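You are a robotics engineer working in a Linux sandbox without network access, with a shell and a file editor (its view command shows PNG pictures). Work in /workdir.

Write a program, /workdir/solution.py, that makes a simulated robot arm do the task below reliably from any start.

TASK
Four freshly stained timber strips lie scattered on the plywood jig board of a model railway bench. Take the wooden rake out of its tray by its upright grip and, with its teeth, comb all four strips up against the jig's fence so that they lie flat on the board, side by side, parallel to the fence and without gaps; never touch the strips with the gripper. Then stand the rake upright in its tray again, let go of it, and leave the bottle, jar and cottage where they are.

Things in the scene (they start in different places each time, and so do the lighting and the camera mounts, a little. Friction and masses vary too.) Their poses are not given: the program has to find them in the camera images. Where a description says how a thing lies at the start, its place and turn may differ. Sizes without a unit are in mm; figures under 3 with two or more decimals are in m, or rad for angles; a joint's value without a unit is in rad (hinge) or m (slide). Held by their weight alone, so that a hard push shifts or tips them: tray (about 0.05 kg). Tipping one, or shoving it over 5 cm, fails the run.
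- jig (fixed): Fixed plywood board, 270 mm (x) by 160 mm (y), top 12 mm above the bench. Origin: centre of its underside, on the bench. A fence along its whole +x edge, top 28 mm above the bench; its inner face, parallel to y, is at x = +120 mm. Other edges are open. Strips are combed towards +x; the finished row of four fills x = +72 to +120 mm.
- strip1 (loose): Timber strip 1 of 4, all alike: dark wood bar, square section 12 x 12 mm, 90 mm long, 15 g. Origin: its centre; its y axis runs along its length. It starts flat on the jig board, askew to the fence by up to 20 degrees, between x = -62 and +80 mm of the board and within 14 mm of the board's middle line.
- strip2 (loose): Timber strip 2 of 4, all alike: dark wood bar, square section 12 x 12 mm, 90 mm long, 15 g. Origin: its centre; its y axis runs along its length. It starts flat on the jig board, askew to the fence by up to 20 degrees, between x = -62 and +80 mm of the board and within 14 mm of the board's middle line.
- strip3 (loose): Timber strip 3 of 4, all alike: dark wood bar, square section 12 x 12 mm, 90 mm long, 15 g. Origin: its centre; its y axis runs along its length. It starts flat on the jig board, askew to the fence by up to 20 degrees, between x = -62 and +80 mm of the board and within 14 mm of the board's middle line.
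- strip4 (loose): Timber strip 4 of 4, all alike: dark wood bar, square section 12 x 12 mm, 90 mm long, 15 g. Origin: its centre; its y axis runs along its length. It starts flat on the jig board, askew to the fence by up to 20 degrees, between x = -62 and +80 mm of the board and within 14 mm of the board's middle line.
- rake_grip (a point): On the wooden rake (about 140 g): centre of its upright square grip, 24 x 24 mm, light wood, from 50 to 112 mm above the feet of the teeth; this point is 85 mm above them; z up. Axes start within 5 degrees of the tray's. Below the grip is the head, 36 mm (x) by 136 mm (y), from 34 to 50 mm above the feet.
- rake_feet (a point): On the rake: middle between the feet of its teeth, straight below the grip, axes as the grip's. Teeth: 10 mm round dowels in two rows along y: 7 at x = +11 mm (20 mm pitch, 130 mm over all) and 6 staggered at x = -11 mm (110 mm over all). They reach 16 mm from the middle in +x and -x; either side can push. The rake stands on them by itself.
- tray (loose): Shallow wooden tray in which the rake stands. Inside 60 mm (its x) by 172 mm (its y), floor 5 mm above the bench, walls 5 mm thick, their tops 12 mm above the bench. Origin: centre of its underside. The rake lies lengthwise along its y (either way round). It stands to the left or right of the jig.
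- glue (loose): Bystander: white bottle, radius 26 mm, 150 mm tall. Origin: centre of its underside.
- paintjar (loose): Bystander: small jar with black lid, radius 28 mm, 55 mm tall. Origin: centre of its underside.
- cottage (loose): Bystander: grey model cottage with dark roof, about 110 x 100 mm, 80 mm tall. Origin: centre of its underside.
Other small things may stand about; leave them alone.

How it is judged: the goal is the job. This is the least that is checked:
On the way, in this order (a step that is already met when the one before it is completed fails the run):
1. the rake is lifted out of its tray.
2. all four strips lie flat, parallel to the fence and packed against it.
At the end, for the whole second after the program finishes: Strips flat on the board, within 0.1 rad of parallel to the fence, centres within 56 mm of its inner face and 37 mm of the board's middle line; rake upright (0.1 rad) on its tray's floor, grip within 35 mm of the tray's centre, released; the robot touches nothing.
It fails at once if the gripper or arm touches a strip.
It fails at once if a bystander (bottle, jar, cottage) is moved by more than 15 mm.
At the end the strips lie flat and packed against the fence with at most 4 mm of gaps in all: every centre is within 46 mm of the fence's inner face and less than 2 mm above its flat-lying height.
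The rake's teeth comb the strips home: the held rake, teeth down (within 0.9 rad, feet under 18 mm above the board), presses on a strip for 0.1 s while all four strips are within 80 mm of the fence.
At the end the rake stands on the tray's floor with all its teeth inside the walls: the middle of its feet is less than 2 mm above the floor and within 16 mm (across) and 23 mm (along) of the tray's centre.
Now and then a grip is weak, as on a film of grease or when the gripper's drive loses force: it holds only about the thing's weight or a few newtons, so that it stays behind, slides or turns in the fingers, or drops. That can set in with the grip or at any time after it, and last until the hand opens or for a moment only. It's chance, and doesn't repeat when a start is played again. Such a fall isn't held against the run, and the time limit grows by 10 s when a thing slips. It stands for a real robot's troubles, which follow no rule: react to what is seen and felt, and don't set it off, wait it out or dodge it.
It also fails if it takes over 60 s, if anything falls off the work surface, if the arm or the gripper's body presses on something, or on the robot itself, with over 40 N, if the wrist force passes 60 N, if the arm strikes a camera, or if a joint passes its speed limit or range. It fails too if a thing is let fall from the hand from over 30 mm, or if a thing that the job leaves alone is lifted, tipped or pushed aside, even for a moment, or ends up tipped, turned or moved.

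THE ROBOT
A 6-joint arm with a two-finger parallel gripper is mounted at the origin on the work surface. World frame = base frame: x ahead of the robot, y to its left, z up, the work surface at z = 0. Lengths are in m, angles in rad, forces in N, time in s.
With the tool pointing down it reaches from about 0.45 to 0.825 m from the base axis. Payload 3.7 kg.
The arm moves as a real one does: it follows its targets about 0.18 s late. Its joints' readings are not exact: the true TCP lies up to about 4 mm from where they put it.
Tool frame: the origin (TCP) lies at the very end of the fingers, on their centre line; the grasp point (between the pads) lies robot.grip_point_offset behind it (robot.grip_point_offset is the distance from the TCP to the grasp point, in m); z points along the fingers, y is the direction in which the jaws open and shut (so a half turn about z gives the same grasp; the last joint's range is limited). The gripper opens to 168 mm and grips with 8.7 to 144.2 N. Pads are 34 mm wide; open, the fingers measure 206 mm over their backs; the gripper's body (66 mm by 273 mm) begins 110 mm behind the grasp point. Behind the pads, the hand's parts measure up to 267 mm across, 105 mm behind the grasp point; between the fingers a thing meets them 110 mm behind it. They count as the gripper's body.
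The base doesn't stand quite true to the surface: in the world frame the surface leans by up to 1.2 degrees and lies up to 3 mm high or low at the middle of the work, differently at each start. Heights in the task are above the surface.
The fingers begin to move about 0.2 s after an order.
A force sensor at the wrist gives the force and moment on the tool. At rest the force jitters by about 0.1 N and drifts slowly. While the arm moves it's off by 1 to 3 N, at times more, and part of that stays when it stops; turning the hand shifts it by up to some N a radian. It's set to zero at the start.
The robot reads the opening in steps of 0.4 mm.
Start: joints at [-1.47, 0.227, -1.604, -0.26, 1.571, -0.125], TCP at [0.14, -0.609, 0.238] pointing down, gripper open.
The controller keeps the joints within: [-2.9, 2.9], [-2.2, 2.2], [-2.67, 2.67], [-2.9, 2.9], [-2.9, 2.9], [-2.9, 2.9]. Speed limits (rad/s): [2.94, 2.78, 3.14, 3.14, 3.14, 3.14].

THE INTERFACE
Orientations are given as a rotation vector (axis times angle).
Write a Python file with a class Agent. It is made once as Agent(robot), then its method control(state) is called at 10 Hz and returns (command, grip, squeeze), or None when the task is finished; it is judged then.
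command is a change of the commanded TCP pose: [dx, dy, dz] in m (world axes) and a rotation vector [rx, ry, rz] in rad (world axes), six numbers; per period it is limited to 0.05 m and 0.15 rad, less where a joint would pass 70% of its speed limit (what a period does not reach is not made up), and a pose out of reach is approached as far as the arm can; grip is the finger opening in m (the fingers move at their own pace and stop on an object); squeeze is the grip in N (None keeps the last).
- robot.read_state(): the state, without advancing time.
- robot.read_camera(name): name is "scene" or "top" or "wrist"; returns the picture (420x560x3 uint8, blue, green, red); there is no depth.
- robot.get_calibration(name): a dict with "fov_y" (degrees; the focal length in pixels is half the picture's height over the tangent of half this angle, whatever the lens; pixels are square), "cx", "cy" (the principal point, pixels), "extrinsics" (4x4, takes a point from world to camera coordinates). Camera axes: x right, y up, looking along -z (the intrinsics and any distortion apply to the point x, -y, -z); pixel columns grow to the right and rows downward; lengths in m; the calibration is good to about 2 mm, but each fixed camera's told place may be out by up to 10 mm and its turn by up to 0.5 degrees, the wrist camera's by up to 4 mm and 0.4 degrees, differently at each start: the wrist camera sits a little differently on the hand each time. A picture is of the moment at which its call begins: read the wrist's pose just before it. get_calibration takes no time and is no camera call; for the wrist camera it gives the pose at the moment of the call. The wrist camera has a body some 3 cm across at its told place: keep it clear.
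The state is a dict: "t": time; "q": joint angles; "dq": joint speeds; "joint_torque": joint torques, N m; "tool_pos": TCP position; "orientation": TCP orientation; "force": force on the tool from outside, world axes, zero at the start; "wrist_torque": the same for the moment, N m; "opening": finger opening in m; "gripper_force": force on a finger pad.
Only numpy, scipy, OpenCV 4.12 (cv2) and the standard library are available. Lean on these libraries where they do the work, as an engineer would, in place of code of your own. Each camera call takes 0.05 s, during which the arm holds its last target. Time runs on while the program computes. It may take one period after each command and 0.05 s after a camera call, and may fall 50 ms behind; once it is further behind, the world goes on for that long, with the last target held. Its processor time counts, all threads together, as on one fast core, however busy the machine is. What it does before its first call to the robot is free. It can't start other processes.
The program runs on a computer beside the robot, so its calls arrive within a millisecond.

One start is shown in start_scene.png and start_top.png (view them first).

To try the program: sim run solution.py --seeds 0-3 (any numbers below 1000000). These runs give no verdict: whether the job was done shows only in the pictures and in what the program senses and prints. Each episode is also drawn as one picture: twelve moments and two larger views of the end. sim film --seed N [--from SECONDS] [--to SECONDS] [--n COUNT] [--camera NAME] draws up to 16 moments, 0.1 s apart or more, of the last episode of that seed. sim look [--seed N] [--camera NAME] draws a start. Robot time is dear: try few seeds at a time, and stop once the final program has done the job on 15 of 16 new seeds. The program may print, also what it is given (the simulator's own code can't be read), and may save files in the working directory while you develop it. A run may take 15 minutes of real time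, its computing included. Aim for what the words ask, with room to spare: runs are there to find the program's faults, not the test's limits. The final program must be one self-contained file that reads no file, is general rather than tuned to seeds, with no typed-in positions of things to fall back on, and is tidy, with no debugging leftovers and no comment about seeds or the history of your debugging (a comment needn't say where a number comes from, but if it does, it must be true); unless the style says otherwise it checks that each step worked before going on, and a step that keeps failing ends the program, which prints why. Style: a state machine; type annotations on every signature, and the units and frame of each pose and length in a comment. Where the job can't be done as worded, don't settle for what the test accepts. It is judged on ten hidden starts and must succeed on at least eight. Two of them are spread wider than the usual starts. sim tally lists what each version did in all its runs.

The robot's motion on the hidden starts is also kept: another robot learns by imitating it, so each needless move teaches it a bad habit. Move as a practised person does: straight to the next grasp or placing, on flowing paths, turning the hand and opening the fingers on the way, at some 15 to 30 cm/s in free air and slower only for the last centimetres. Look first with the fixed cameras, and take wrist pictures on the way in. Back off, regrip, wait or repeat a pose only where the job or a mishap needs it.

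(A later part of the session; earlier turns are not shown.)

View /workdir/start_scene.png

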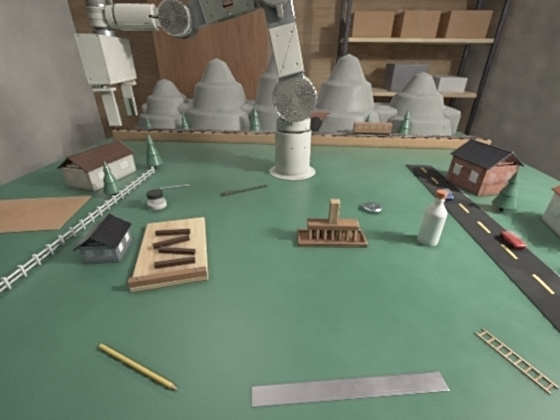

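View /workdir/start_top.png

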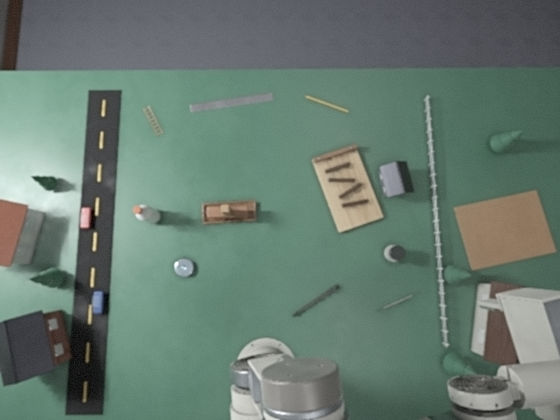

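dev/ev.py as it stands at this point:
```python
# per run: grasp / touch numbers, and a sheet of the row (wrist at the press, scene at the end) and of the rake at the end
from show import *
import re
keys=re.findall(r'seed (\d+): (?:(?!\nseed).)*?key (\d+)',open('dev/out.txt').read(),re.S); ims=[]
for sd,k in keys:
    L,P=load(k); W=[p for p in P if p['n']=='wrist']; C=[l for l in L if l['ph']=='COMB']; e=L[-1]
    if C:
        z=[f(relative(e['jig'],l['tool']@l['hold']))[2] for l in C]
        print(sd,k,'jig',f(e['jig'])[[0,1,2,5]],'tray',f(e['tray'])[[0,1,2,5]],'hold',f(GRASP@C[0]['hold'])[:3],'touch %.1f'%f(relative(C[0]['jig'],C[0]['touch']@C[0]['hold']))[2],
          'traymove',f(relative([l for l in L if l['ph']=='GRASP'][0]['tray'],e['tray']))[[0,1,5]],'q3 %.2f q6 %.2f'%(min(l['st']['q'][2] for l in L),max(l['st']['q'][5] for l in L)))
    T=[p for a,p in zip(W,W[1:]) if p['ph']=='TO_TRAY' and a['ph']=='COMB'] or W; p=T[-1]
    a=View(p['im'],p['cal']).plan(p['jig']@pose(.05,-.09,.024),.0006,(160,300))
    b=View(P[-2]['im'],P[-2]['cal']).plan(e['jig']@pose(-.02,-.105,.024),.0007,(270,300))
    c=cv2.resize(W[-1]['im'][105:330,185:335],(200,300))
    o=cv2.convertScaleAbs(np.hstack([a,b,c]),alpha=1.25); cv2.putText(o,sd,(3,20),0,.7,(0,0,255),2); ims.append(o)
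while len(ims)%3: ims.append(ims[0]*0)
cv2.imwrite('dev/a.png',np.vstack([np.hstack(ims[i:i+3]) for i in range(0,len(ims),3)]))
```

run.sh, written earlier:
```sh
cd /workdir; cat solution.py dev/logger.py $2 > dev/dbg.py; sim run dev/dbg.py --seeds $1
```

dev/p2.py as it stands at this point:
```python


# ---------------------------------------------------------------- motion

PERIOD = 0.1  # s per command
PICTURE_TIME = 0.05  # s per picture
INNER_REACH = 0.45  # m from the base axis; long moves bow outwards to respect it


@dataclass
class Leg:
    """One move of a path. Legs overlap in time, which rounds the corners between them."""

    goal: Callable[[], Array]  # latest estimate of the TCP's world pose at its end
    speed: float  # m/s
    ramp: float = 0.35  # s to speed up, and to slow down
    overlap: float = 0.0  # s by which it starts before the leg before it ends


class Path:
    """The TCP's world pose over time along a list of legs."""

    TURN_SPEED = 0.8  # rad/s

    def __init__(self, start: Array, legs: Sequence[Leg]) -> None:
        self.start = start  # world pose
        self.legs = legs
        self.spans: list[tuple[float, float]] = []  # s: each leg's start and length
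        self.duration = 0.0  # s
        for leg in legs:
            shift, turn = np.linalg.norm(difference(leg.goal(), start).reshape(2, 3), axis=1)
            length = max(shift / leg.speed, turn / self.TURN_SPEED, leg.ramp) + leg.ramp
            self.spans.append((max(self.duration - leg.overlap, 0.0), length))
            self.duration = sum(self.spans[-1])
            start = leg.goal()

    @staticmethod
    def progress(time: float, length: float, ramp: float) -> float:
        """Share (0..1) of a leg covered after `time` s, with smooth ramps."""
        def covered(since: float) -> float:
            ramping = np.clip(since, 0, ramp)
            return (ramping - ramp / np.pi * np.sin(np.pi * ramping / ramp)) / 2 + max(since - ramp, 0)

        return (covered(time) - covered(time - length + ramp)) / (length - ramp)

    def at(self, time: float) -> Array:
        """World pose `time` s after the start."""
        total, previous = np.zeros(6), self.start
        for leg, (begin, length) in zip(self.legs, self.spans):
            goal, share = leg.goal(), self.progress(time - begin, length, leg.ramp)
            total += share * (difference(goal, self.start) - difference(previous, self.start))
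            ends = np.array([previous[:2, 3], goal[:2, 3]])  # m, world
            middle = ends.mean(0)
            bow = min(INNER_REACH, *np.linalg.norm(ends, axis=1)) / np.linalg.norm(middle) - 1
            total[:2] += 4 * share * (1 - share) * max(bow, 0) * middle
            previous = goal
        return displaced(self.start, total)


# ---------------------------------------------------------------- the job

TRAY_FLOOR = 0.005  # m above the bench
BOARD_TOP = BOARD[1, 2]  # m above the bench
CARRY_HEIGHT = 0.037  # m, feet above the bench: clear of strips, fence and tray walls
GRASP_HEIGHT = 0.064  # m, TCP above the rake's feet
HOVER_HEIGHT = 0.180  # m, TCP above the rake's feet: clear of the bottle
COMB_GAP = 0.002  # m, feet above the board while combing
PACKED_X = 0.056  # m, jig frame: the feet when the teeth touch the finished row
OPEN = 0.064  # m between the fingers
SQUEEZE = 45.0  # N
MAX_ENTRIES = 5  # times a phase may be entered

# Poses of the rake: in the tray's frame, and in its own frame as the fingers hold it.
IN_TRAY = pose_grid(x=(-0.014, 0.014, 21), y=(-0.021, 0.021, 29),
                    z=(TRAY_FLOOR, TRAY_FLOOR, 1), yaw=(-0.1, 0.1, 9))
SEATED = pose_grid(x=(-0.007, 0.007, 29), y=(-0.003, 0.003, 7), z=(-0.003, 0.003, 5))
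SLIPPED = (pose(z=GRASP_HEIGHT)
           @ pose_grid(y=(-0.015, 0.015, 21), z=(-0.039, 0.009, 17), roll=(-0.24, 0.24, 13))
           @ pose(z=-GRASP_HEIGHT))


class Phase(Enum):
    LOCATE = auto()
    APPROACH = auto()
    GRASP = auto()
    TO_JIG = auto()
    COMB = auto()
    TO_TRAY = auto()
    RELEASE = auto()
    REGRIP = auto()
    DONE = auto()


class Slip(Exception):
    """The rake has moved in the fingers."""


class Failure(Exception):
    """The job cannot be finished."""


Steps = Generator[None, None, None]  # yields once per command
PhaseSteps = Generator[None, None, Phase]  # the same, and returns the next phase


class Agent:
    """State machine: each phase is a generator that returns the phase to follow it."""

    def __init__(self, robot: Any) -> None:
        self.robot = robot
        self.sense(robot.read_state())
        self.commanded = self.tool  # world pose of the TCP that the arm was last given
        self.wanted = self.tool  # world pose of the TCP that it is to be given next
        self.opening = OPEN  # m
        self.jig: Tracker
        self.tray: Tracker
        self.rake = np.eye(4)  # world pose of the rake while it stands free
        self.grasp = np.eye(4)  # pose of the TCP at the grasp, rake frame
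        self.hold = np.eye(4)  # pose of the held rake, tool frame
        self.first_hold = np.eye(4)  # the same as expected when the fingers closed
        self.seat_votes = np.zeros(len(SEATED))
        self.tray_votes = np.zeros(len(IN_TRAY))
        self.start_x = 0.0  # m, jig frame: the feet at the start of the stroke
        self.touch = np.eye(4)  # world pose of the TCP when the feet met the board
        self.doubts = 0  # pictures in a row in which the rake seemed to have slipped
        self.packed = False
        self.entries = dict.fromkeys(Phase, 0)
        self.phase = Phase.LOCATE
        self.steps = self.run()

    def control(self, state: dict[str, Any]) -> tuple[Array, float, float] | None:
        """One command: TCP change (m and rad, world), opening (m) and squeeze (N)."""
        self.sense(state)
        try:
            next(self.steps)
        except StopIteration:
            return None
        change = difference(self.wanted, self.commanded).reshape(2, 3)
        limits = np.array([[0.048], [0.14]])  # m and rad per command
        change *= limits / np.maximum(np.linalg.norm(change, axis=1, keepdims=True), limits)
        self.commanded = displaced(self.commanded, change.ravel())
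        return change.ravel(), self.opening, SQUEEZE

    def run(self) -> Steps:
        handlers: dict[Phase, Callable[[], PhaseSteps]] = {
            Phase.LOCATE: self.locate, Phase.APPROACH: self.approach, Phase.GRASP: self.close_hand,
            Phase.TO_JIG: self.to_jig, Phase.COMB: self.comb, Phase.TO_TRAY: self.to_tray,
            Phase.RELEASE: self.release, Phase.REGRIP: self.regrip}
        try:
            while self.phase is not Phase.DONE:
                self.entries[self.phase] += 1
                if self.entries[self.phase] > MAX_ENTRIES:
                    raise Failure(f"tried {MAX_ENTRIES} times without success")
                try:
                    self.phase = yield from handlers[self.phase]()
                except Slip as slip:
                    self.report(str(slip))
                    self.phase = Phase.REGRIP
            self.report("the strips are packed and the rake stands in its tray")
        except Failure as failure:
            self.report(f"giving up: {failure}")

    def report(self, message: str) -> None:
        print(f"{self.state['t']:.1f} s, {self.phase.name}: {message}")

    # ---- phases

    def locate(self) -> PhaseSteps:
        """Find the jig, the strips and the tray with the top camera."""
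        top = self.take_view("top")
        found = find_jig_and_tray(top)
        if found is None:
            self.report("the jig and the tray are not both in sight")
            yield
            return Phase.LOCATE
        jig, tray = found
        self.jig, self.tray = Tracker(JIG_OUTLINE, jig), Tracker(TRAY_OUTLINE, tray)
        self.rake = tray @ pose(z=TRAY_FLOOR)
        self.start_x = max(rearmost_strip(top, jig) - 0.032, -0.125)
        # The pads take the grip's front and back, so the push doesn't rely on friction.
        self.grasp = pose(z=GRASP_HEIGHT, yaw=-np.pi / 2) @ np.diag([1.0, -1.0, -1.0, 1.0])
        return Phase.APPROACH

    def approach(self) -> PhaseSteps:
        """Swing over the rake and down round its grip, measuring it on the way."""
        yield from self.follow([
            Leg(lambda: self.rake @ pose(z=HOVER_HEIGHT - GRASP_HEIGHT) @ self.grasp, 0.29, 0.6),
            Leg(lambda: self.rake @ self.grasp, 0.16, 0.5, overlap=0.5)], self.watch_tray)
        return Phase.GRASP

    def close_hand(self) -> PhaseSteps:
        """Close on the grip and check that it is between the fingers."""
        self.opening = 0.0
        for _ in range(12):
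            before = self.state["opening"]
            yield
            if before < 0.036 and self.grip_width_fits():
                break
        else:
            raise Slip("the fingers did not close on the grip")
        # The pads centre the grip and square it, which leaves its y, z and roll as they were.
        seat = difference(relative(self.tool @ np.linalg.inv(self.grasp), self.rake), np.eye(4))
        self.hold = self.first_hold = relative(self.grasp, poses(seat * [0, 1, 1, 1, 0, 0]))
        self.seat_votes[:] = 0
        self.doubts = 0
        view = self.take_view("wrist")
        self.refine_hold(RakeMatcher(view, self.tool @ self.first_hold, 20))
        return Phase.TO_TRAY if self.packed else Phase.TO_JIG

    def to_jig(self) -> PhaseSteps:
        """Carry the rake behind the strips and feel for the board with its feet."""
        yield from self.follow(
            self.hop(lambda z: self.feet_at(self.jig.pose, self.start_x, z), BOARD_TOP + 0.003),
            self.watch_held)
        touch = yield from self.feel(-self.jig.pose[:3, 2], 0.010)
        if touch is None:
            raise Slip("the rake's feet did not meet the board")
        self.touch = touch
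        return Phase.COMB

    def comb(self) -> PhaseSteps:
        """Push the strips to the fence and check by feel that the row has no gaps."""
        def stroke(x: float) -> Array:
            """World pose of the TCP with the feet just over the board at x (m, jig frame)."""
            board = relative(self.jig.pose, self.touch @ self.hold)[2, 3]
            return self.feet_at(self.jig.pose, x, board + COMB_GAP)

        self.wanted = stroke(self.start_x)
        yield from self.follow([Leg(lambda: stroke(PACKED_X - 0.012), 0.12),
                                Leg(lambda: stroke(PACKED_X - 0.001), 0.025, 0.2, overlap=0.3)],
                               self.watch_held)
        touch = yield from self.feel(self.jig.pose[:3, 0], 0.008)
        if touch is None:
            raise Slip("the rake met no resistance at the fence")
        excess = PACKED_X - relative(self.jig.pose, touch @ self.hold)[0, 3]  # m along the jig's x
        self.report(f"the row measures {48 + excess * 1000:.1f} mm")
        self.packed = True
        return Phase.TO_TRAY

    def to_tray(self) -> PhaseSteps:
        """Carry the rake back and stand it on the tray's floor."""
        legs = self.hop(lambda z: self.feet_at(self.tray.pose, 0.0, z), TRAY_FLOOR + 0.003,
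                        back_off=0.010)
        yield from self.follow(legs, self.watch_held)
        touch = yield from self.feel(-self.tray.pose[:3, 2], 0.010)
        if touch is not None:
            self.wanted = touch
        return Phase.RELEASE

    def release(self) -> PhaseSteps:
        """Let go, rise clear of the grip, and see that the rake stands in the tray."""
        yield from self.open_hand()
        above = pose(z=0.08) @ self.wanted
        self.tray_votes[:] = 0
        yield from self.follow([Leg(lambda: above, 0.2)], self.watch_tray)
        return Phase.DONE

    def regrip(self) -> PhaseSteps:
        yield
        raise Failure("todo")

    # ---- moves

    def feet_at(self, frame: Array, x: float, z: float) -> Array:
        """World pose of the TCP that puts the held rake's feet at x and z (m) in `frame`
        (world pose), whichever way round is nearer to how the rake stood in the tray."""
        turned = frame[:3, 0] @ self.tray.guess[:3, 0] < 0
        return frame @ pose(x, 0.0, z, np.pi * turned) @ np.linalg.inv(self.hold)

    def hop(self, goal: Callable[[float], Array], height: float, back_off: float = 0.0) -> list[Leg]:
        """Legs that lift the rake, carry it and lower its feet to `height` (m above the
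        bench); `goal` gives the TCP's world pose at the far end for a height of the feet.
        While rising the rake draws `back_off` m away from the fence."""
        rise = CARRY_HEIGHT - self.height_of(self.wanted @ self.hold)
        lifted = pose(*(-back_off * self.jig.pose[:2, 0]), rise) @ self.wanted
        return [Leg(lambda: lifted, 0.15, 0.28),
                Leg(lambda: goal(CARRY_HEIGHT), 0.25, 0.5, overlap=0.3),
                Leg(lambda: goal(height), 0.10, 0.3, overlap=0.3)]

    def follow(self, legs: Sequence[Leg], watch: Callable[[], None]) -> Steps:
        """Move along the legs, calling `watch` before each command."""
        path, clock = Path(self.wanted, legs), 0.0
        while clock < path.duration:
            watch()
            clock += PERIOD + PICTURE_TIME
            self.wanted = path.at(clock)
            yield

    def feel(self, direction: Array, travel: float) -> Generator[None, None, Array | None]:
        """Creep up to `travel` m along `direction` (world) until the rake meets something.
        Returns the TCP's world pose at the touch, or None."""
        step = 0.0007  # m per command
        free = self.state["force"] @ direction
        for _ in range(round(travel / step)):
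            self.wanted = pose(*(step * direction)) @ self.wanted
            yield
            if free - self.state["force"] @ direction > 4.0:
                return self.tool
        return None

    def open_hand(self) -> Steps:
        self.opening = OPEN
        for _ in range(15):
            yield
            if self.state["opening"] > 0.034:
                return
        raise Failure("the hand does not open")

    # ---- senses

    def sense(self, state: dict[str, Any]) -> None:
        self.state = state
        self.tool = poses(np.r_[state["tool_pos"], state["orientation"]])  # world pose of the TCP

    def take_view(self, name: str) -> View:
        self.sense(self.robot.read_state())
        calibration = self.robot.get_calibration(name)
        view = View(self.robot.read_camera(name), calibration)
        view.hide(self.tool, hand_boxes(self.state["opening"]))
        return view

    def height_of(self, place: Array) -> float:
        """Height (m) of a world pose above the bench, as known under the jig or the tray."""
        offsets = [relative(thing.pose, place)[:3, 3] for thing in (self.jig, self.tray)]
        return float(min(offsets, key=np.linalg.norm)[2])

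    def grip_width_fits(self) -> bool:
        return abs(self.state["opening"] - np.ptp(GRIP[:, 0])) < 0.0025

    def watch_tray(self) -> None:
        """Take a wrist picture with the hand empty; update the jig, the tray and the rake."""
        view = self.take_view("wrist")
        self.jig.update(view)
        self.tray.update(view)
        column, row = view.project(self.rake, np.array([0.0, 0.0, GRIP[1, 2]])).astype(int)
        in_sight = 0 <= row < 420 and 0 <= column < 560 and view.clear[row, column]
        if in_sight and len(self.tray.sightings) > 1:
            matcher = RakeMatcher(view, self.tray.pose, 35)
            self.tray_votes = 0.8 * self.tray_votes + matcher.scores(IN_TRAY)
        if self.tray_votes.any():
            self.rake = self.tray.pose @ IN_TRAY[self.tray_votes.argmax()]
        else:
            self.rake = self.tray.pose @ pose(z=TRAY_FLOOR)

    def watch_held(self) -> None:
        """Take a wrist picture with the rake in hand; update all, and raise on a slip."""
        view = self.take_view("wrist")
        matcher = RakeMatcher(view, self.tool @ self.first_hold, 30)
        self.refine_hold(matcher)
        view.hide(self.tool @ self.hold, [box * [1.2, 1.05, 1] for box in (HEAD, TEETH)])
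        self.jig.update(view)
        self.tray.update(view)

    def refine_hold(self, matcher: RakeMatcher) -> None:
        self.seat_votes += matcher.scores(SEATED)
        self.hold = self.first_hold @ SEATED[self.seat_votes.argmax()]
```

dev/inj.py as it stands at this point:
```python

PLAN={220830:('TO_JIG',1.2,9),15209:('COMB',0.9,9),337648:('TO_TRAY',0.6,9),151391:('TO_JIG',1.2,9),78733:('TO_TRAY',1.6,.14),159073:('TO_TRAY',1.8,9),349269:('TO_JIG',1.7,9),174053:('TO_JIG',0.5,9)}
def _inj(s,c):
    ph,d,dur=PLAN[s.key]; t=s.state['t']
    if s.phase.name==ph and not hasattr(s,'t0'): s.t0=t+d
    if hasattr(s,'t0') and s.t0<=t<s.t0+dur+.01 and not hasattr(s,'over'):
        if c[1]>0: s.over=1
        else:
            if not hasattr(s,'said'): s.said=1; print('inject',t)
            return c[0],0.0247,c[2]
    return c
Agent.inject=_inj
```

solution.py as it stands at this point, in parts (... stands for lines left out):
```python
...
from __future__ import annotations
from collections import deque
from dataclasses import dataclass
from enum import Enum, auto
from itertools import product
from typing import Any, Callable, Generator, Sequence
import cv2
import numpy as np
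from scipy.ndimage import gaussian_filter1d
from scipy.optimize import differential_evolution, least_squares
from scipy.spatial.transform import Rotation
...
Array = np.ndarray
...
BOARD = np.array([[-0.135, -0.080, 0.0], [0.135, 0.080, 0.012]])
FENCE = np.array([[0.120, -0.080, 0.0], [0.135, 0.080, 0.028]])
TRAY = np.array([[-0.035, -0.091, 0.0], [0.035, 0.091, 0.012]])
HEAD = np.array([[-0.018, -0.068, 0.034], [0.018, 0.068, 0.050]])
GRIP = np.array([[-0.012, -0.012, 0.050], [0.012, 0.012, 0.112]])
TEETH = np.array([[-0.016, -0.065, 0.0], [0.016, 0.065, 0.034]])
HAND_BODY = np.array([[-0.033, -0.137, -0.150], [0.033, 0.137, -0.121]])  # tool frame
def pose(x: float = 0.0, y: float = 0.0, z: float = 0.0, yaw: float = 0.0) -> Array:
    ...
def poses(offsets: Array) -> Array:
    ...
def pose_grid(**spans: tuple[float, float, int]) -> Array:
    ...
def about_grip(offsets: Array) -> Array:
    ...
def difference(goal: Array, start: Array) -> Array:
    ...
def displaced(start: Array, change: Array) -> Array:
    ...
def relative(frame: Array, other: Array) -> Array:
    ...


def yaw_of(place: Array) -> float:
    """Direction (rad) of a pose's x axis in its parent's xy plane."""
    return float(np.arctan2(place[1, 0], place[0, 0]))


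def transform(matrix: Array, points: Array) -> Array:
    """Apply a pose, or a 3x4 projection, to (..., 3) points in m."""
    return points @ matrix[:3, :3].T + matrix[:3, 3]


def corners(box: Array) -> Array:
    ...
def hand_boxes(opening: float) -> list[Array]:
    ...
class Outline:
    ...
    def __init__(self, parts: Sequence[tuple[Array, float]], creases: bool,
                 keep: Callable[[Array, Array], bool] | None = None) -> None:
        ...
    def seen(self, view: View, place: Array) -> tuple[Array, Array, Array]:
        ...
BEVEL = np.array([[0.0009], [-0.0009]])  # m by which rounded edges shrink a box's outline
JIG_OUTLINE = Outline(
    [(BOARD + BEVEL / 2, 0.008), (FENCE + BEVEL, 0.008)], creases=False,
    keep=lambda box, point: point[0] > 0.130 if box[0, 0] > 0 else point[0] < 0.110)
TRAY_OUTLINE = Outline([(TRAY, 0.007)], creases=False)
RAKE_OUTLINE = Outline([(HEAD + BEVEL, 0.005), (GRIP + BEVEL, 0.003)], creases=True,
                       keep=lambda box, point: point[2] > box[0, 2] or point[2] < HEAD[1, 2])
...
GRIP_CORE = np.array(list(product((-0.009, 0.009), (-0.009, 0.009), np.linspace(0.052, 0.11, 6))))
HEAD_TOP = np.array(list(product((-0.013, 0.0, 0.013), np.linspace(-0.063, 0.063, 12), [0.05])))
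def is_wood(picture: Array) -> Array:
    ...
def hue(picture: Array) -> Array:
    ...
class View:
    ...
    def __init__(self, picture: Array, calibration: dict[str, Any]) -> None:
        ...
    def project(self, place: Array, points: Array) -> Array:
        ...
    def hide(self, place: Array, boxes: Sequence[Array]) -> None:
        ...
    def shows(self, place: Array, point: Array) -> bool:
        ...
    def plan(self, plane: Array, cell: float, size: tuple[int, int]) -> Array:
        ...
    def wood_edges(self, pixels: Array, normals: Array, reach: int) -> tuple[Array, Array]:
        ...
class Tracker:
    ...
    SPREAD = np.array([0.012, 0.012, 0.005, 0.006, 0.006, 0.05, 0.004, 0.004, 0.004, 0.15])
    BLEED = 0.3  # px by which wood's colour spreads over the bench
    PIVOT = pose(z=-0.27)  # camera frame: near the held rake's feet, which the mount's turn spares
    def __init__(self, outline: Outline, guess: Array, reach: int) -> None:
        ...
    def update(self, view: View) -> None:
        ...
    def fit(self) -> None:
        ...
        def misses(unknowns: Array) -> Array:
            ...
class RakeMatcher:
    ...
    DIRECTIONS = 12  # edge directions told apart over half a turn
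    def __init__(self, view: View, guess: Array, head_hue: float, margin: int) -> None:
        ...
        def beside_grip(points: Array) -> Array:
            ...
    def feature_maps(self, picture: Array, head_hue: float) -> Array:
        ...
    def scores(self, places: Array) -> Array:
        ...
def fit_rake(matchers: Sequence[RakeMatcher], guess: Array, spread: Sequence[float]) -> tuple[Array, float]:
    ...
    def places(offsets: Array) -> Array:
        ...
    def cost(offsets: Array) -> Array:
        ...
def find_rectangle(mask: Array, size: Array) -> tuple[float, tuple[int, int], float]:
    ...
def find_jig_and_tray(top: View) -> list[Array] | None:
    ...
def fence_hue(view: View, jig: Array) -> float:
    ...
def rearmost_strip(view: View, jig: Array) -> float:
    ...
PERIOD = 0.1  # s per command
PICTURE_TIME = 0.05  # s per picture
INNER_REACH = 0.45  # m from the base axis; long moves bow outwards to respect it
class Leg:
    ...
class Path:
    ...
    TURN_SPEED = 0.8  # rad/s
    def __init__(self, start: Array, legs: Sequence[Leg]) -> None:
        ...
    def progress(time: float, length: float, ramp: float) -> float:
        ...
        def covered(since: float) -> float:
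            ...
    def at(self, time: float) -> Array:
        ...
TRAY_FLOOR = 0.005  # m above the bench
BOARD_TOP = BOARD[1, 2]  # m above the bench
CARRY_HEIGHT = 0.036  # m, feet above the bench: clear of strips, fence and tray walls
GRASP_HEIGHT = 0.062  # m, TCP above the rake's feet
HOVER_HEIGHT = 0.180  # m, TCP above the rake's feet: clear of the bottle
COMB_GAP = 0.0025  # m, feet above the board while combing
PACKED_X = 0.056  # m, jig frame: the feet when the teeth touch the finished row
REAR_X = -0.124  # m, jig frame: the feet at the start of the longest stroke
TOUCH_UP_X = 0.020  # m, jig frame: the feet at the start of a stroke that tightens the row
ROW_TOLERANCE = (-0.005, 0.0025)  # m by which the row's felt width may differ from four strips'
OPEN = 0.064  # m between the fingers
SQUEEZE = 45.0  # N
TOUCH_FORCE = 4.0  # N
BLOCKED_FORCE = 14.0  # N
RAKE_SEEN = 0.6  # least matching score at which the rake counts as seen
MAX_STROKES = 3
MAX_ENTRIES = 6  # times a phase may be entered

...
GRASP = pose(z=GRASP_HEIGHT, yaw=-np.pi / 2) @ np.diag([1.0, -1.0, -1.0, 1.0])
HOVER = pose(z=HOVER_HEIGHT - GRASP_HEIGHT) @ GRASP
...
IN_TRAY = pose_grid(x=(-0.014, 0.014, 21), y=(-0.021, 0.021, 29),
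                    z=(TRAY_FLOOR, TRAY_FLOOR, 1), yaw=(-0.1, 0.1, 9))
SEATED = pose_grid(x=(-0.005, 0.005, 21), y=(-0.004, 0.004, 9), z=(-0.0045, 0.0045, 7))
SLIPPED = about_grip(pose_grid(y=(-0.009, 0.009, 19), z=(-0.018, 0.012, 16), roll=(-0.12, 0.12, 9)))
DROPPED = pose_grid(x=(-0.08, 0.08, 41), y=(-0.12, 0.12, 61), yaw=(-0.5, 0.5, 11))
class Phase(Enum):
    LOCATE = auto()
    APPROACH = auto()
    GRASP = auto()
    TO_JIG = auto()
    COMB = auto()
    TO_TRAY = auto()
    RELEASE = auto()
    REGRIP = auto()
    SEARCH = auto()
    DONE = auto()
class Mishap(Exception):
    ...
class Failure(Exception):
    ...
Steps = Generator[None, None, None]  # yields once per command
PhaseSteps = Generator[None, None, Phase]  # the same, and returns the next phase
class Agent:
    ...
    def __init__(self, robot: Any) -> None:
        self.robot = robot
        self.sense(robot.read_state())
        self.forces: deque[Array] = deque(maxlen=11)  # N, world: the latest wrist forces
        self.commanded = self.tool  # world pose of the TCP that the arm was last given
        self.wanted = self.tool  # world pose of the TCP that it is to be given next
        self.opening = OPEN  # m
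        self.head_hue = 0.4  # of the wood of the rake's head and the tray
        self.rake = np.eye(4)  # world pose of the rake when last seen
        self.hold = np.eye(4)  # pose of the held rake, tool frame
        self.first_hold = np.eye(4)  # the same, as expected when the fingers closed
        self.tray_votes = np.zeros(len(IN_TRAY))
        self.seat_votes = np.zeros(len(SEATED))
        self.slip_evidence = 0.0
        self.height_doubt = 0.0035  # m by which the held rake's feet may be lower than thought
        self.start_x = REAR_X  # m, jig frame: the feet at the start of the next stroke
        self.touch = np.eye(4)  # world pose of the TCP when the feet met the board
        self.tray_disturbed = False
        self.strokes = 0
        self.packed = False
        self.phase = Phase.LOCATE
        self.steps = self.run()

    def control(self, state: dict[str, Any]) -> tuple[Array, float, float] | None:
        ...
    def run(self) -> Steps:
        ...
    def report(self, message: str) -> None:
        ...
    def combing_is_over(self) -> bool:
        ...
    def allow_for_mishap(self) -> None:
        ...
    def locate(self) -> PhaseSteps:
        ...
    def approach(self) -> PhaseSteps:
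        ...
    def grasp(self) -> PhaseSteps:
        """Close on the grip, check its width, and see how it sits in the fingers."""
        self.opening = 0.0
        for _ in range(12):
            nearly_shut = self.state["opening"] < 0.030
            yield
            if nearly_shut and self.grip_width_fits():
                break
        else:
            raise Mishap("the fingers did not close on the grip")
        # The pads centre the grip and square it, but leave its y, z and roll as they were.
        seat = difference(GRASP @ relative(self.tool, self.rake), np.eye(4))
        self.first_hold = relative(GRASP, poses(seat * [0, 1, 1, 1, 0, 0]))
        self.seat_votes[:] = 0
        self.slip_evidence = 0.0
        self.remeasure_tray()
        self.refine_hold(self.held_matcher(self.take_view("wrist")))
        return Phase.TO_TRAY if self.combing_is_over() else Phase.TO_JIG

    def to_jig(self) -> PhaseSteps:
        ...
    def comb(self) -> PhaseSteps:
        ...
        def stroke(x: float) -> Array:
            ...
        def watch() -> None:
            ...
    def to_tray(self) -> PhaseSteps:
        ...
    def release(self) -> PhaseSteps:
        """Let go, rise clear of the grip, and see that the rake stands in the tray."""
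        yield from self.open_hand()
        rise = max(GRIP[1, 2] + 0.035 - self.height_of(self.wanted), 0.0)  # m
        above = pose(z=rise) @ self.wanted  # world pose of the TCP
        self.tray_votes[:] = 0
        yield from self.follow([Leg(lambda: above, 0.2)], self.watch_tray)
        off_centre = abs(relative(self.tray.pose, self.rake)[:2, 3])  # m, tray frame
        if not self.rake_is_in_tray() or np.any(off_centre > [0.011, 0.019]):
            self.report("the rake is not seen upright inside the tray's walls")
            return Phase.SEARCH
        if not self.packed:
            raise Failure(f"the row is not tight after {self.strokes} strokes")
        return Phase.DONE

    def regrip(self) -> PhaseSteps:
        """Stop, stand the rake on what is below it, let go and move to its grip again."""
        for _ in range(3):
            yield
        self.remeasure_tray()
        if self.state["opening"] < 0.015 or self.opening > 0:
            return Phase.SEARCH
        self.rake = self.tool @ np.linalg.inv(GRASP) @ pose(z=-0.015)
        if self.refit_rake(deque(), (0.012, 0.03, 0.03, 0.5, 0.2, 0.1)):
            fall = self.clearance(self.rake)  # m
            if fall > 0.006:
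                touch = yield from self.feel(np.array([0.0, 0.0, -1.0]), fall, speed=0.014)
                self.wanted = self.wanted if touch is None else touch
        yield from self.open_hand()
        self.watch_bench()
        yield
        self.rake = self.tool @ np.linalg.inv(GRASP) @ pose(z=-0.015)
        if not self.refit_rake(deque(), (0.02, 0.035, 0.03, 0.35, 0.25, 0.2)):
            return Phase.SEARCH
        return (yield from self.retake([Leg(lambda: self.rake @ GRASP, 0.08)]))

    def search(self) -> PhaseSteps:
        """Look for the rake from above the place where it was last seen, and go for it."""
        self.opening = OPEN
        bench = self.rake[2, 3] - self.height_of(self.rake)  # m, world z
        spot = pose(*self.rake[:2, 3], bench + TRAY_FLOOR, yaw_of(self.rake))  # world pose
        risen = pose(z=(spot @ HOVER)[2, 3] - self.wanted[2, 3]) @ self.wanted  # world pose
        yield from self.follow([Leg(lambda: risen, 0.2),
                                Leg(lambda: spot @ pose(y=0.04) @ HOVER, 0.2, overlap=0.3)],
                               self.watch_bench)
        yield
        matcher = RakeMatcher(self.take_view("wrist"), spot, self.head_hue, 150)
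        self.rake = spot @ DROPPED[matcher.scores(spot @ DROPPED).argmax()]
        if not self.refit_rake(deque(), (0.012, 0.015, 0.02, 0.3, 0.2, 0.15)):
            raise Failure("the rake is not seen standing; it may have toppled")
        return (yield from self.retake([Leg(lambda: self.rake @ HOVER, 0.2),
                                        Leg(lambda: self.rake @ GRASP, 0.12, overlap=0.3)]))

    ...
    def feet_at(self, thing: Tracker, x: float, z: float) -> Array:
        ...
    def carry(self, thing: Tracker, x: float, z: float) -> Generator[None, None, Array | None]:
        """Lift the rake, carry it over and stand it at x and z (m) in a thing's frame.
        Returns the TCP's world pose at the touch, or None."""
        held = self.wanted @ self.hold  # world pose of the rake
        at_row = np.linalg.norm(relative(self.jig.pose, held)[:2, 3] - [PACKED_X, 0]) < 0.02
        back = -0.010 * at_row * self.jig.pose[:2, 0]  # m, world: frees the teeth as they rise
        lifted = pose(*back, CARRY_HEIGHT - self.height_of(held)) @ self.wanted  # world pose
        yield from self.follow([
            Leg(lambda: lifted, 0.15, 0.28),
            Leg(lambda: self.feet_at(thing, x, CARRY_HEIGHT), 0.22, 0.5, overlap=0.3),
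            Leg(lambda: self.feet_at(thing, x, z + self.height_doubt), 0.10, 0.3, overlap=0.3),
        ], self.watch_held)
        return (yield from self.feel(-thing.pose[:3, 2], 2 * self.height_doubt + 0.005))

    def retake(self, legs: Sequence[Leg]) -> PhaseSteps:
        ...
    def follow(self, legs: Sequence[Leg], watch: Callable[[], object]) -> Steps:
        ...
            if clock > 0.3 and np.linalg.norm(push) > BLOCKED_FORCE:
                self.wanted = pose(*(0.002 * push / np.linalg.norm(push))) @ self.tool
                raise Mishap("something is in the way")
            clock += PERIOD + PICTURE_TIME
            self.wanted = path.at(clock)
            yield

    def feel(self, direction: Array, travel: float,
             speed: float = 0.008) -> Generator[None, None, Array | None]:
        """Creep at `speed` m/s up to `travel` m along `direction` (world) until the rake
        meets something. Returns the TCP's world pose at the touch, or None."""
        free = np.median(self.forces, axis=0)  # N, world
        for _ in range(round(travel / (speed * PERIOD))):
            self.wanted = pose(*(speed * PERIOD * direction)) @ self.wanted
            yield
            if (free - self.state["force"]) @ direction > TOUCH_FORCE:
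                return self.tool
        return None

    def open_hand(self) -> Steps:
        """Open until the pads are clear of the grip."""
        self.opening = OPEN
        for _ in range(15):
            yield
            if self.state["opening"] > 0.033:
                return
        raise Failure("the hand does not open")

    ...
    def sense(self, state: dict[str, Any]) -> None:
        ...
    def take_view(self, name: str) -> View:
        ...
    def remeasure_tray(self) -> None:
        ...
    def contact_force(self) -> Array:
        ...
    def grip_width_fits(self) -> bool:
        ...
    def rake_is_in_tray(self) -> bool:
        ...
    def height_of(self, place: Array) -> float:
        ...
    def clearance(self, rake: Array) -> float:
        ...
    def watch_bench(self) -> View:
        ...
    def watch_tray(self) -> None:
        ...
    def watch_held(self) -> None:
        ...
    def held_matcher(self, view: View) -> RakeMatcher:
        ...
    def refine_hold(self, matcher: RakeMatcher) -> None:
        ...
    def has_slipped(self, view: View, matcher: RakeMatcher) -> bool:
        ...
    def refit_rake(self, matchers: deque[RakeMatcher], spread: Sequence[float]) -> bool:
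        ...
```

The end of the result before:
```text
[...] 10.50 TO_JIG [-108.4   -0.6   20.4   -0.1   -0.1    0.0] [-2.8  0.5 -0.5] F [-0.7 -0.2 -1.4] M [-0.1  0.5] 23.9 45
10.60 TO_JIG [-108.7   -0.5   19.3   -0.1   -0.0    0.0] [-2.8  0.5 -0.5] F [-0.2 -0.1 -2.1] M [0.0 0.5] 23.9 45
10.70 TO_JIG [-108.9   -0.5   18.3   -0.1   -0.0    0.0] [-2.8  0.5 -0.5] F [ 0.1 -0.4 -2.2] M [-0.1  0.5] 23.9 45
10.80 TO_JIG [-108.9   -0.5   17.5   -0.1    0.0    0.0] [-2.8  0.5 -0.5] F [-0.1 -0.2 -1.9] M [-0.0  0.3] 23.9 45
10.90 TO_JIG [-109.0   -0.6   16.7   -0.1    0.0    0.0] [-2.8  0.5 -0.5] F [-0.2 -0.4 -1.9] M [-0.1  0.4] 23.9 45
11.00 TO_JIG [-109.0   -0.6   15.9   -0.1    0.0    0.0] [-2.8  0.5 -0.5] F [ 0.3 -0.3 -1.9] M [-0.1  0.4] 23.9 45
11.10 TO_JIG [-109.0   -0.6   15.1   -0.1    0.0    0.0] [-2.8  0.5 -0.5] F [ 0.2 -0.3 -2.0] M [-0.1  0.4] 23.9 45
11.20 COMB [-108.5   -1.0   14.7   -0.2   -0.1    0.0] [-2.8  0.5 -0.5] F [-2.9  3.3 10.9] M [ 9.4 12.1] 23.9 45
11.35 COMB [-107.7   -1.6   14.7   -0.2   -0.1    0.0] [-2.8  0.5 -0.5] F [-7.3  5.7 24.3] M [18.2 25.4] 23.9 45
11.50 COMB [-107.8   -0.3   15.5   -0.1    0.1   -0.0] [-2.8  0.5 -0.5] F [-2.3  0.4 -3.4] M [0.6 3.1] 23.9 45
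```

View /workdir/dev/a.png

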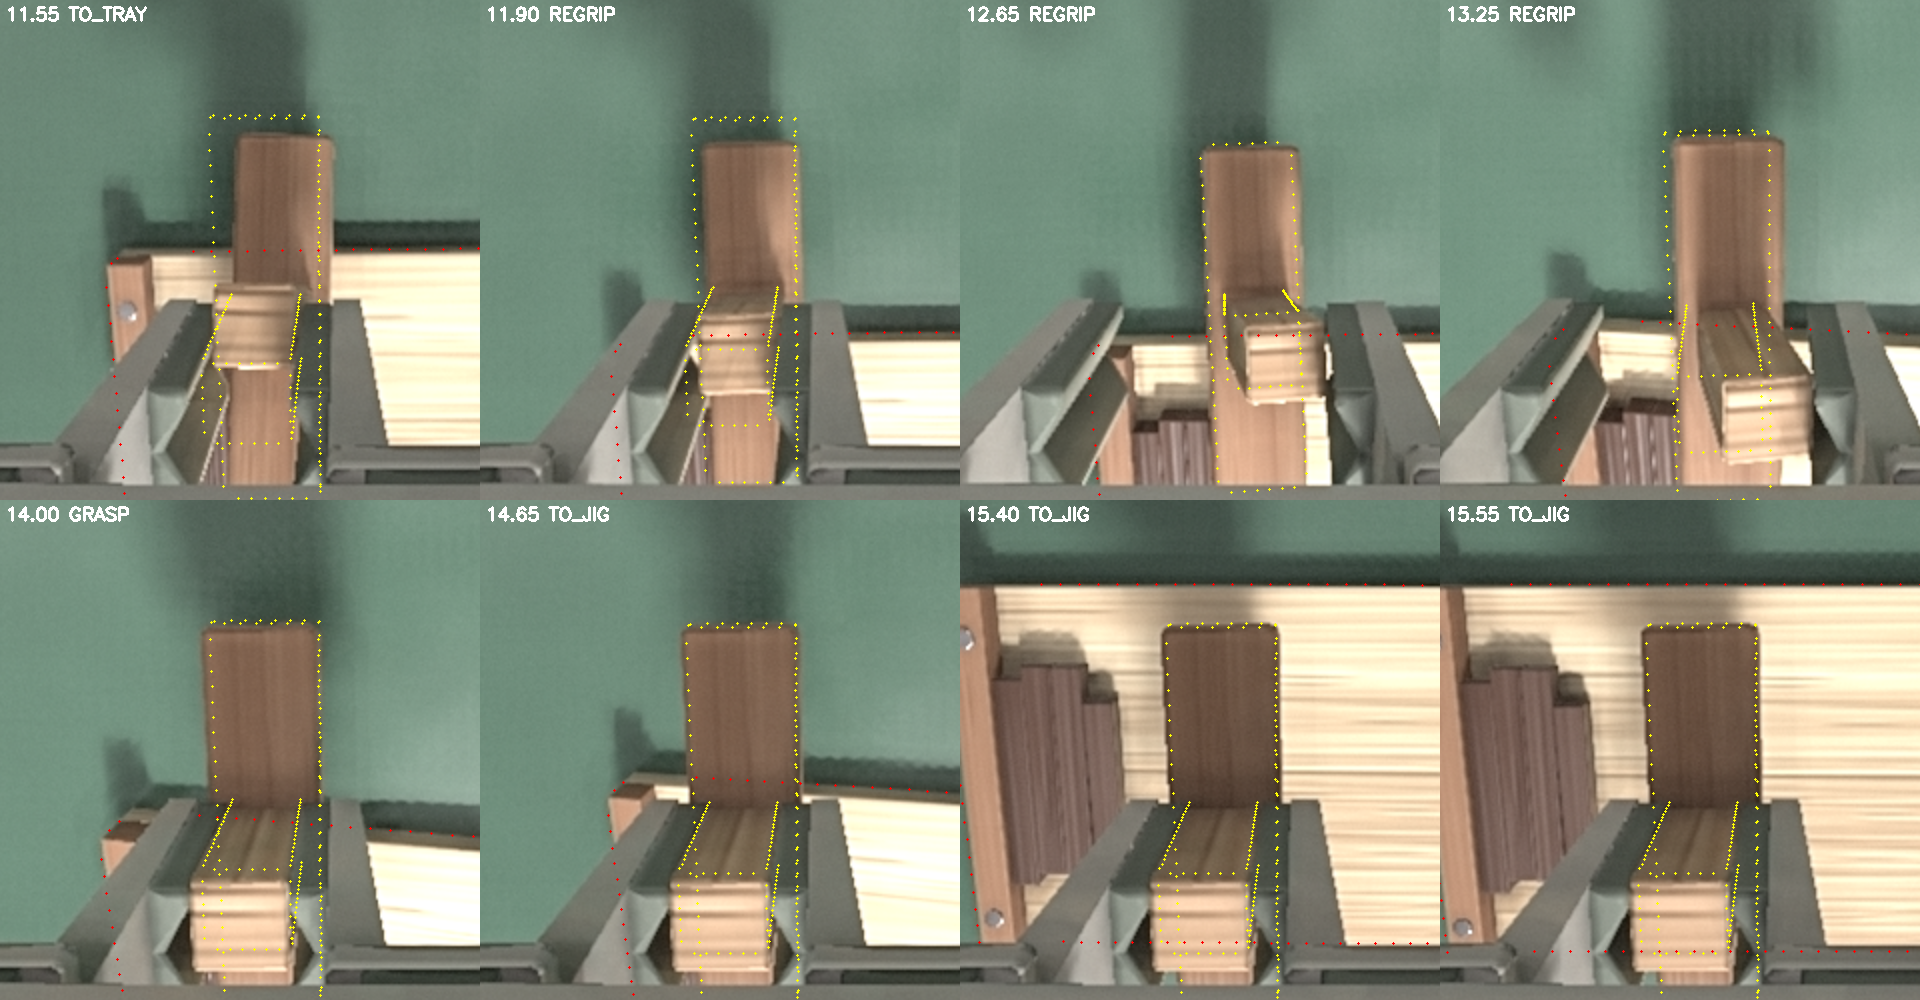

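```bash
cd /workdir; python3 - <<'E'
s=open('solution.py').read()
def rep(a,b):
    global s
    assert s.count(a)==1,(s.count(a),a); s=s.replace(a,b)
rep("SQUEEZE = 45.0","CAGE = 0.040  # m between the fingers: frees the grip but keeps the rake from toppling\nSQUEEZE = 35.0")
rep('''    def open_hand(self) -> Steps:
        """Open until the pads are clear of the grip."""
        self.opening = OPEN''','''    def open_hand(self, opening: float) -> Steps:
        """Open to `opening` m, and wait until the pads are clear of the grip."""
        self.opening = opening''')
rep("self.open_hand()\n        rise","self.open_hand(OPEN)\n        rise")
rep("self.open_hand()\n        self.watch_bench()","self.open_hand(CAGE)\n        self.watch_bench()")
rep("[Leg(lambda: self.rake @ GRASP, 0.08)]","[Leg(lambda: righted(self.rake) @ GRASP, 0.08)]")
rep('''self.retake([Leg(lambda: self.rake @ HOVER, 0.2),
                                        Leg(lambda: self.rake @ GRASP, 0.12, overlap=0.3)]))''','''self.retake([
            Leg(lambda: righted(self.rake) @ HOVER, 0.2),
            Leg(lambda: righted(self.rake) @ GRASP, 0.12, overlap=0.3)]))''')
rep("GRASP @ relative(self.tool, self.rake)","GRASP @ relative(self.tool, self.rake)")
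rep('''def transform(''','''def righted(rake: Array) -> Array:
    """The rake's world pose without its forward or backward lean about the grip."""
    lean = np.arcsin(rake[2, 0])  # rad
    return rake @ about_grip(poses(np.array([0.0, 0.0, 0.0, 0.0, lean, 0.0])))


def transform(''')
rep(", fall, speed=0.014)",", fall)")
rep('''    def feel(self, direction: Array, travel: float,
             speed: float = 0.008) -> Generator[None, None, Array | None]:
        """Creep at `speed` m/s up to `travel` m along `direction` (world) until the rake
        meets something. Returns the TCP's world pose at the touch, or None."""
''','''    def feel(self, direction: Array, travel: float) -> Generator[None, None, Array | None]:
        """Creep up to `travel` m along `direction` (world) until the rake meets something.
        Returns the TCP's world pose at the touch, or None."""
        step = 0.0008  # m per command
''')
rep("travel / (speed * PERIOD)","travel / step"); rep("speed * PERIOD * direction","step * direction")
rep("self.height_doubt = 0.0035","self.height_doubt = 0.003")
rep("2 * self.height_doubt + 0.005","self.height_doubt + 0.012")
open('solution.py','w').write(s)
s=open('dev/inj.py').read()
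s=s.replace("220830:('TO_JIG',1.2,9)","220830:('TO_JIG',1.2,.5)").replace("349269:('TO_JIG',1.7,9)","349269:('TO_TRAY',1.1,.5)").replace("174053:('TO_JIG',0.5,9)","174053:('TO_JIG',1.5,.5)").replace("0.0247","(0.036 if dur==.5 else 0.0247)")
open('dev/inj.py','w').write(s)
E
sh dev/run.sh 0,2,3,6,7 dev/inj.py; python3 dev/ev.py
```

View /workdir/dev/a.png

```text
seed 0: ran (21.32 s, 0.12 s of it while the program computed)
  peaks (forces smoothed over 0.04 s; joint_speed as a share of its limit): {'wrist_N': 12.33, 'joint_speed': 0.29}
  printed:
    inject 5.7167
    6.0 s, TO_JIG: the rake has slipped in the fingers
    14.8 s, COMB: the row's width differs from four strips' by +0.7 mm
    19.9 s, DONE: the strips are packed and the rake stands in its tray
    key 220830
seed 2: ran (27.27 s, 0.12 s of it while the program computed)
  peaks (forces smoothed over 0.04 s; joint_speed as a share of its limit): {'wrist_N': 15.16, 'joint_speed': 0.31}
  printed:
    10.6 s, COMB: the row's width differs from four strips' by +0.1 mm
    inject 11.175
    11.6 s, TO_TRAY: the rake has slipped in the fingers
    19.6 s, COMB: the row's width differs from four strips' by -0.8 mm
    25.8 s, DONE: the strips are packed and the rake stands in its tray
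    key 337648
seed 3: ran (37.52 s, 0.07 s of it while the program computed)
  peaks (forces smoothed over 0.04 s; joint_speed as a share of its limit): {'wrist_N': 52.48, 'joint_speed': 0.28}
  printed:
    inject 6.25
    6.7 s, TO_JIG: the rake has slipped in the fingers
    13.8 s, COMB: no firm stop at the fence: a weak grip, or a strip is missing
    21.6 s, COMB: no firm stop at the fence: a weak grip, or a strip is missing
    29.4 s, COMB: no firm stop at the fence: a weak grip, or a strip is missing
    36.1 s, RELEASE: giving up: the row is not tight after 3 strokes
    key 151391
seed 6: ran (25.37 s, 0.07 s of it while the program computed)
  peaks (forces smoothed over 0.04 s; joint_speed as a share of its limit): {'wrist_N': 13.37, 'joint_speed': 0.24}
  printed:
    10.7 s, COMB: the row's width differs from four strips' by -1.2 mm
    inject 11.9
    12.2 s, TO_TRAY: the rake has slipped in the fingers
    19.1 s, COMB: the row's width differs from four strips' by -0.5 mm
    23.9 s, DONE: the strips are packed and the rake stands in its tray
    key 349269
seed 7: stopped at 14.47 s: the force at the wrist passed 60 N (14.47 s, 0.27 s of it while the program computed)
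  peaks (forces smoothed over 0.04 s; joint_speed as a share of its limit): {'wrist_N': 65.25, 'joint_speed': 0.23}
  printed:
    inject 6.55
    6.8 s, TO_JIG: the rake has slipped in the fingers
    10.2 s, GRASP: the fingers did not close on the grip
    13.3 s, GRASP: the fingers did not close on the grip
seed 0 drawn, picture: /workdir/pics/film_32_0.png
seed 2 drawn, picture: /workdir/pics/film_32_2.png
seed 3 drawn, picture: /workdir/pics/film_32_3.png
seed 6 drawn, picture: /workdir/pics/film_32_6.png
seed 7 drawn, picture: /workdir/pics/film_32_7.png
5 run
0 220830 jig [455.1 222.1   5.8 -21.8] tray [ 658.1 -190.7    0.9   10.3] hold [-1.5  0.0 -0.7] touch 11.4 traymove [0.6 0.0 0.1] q3 -2.44 q6 2.39
2 337648 jig [522.2 240.7   1.6 -18.9] tray [ 514.0 -132.9   -4.8  -20.7] hold [-2.0 -0.7 -1.2] touch 8.7 traymove [ 0.3  0.2 -0.0] q3 -2.31 q6 2.30
3 151391 jig [ 496.8 -169.7   -2.6    3.7] tray [612.7  43.1  -0.4 -15.6] hold [-0.5  2.8 -1.3] touch 23.6 traymove [0.1 0.4 0.3] q3 -2.55 q6 1.87
6 349269 jig [594.3 217.4   4.9  -5.6] tray [ 640.6 -163.9    3.0   -7.8] hold [-1.0  2.7 -1.3] touch 10.6 traymove [-0.2  0.1  0.2] q3 -2.13 q6 1.95
```

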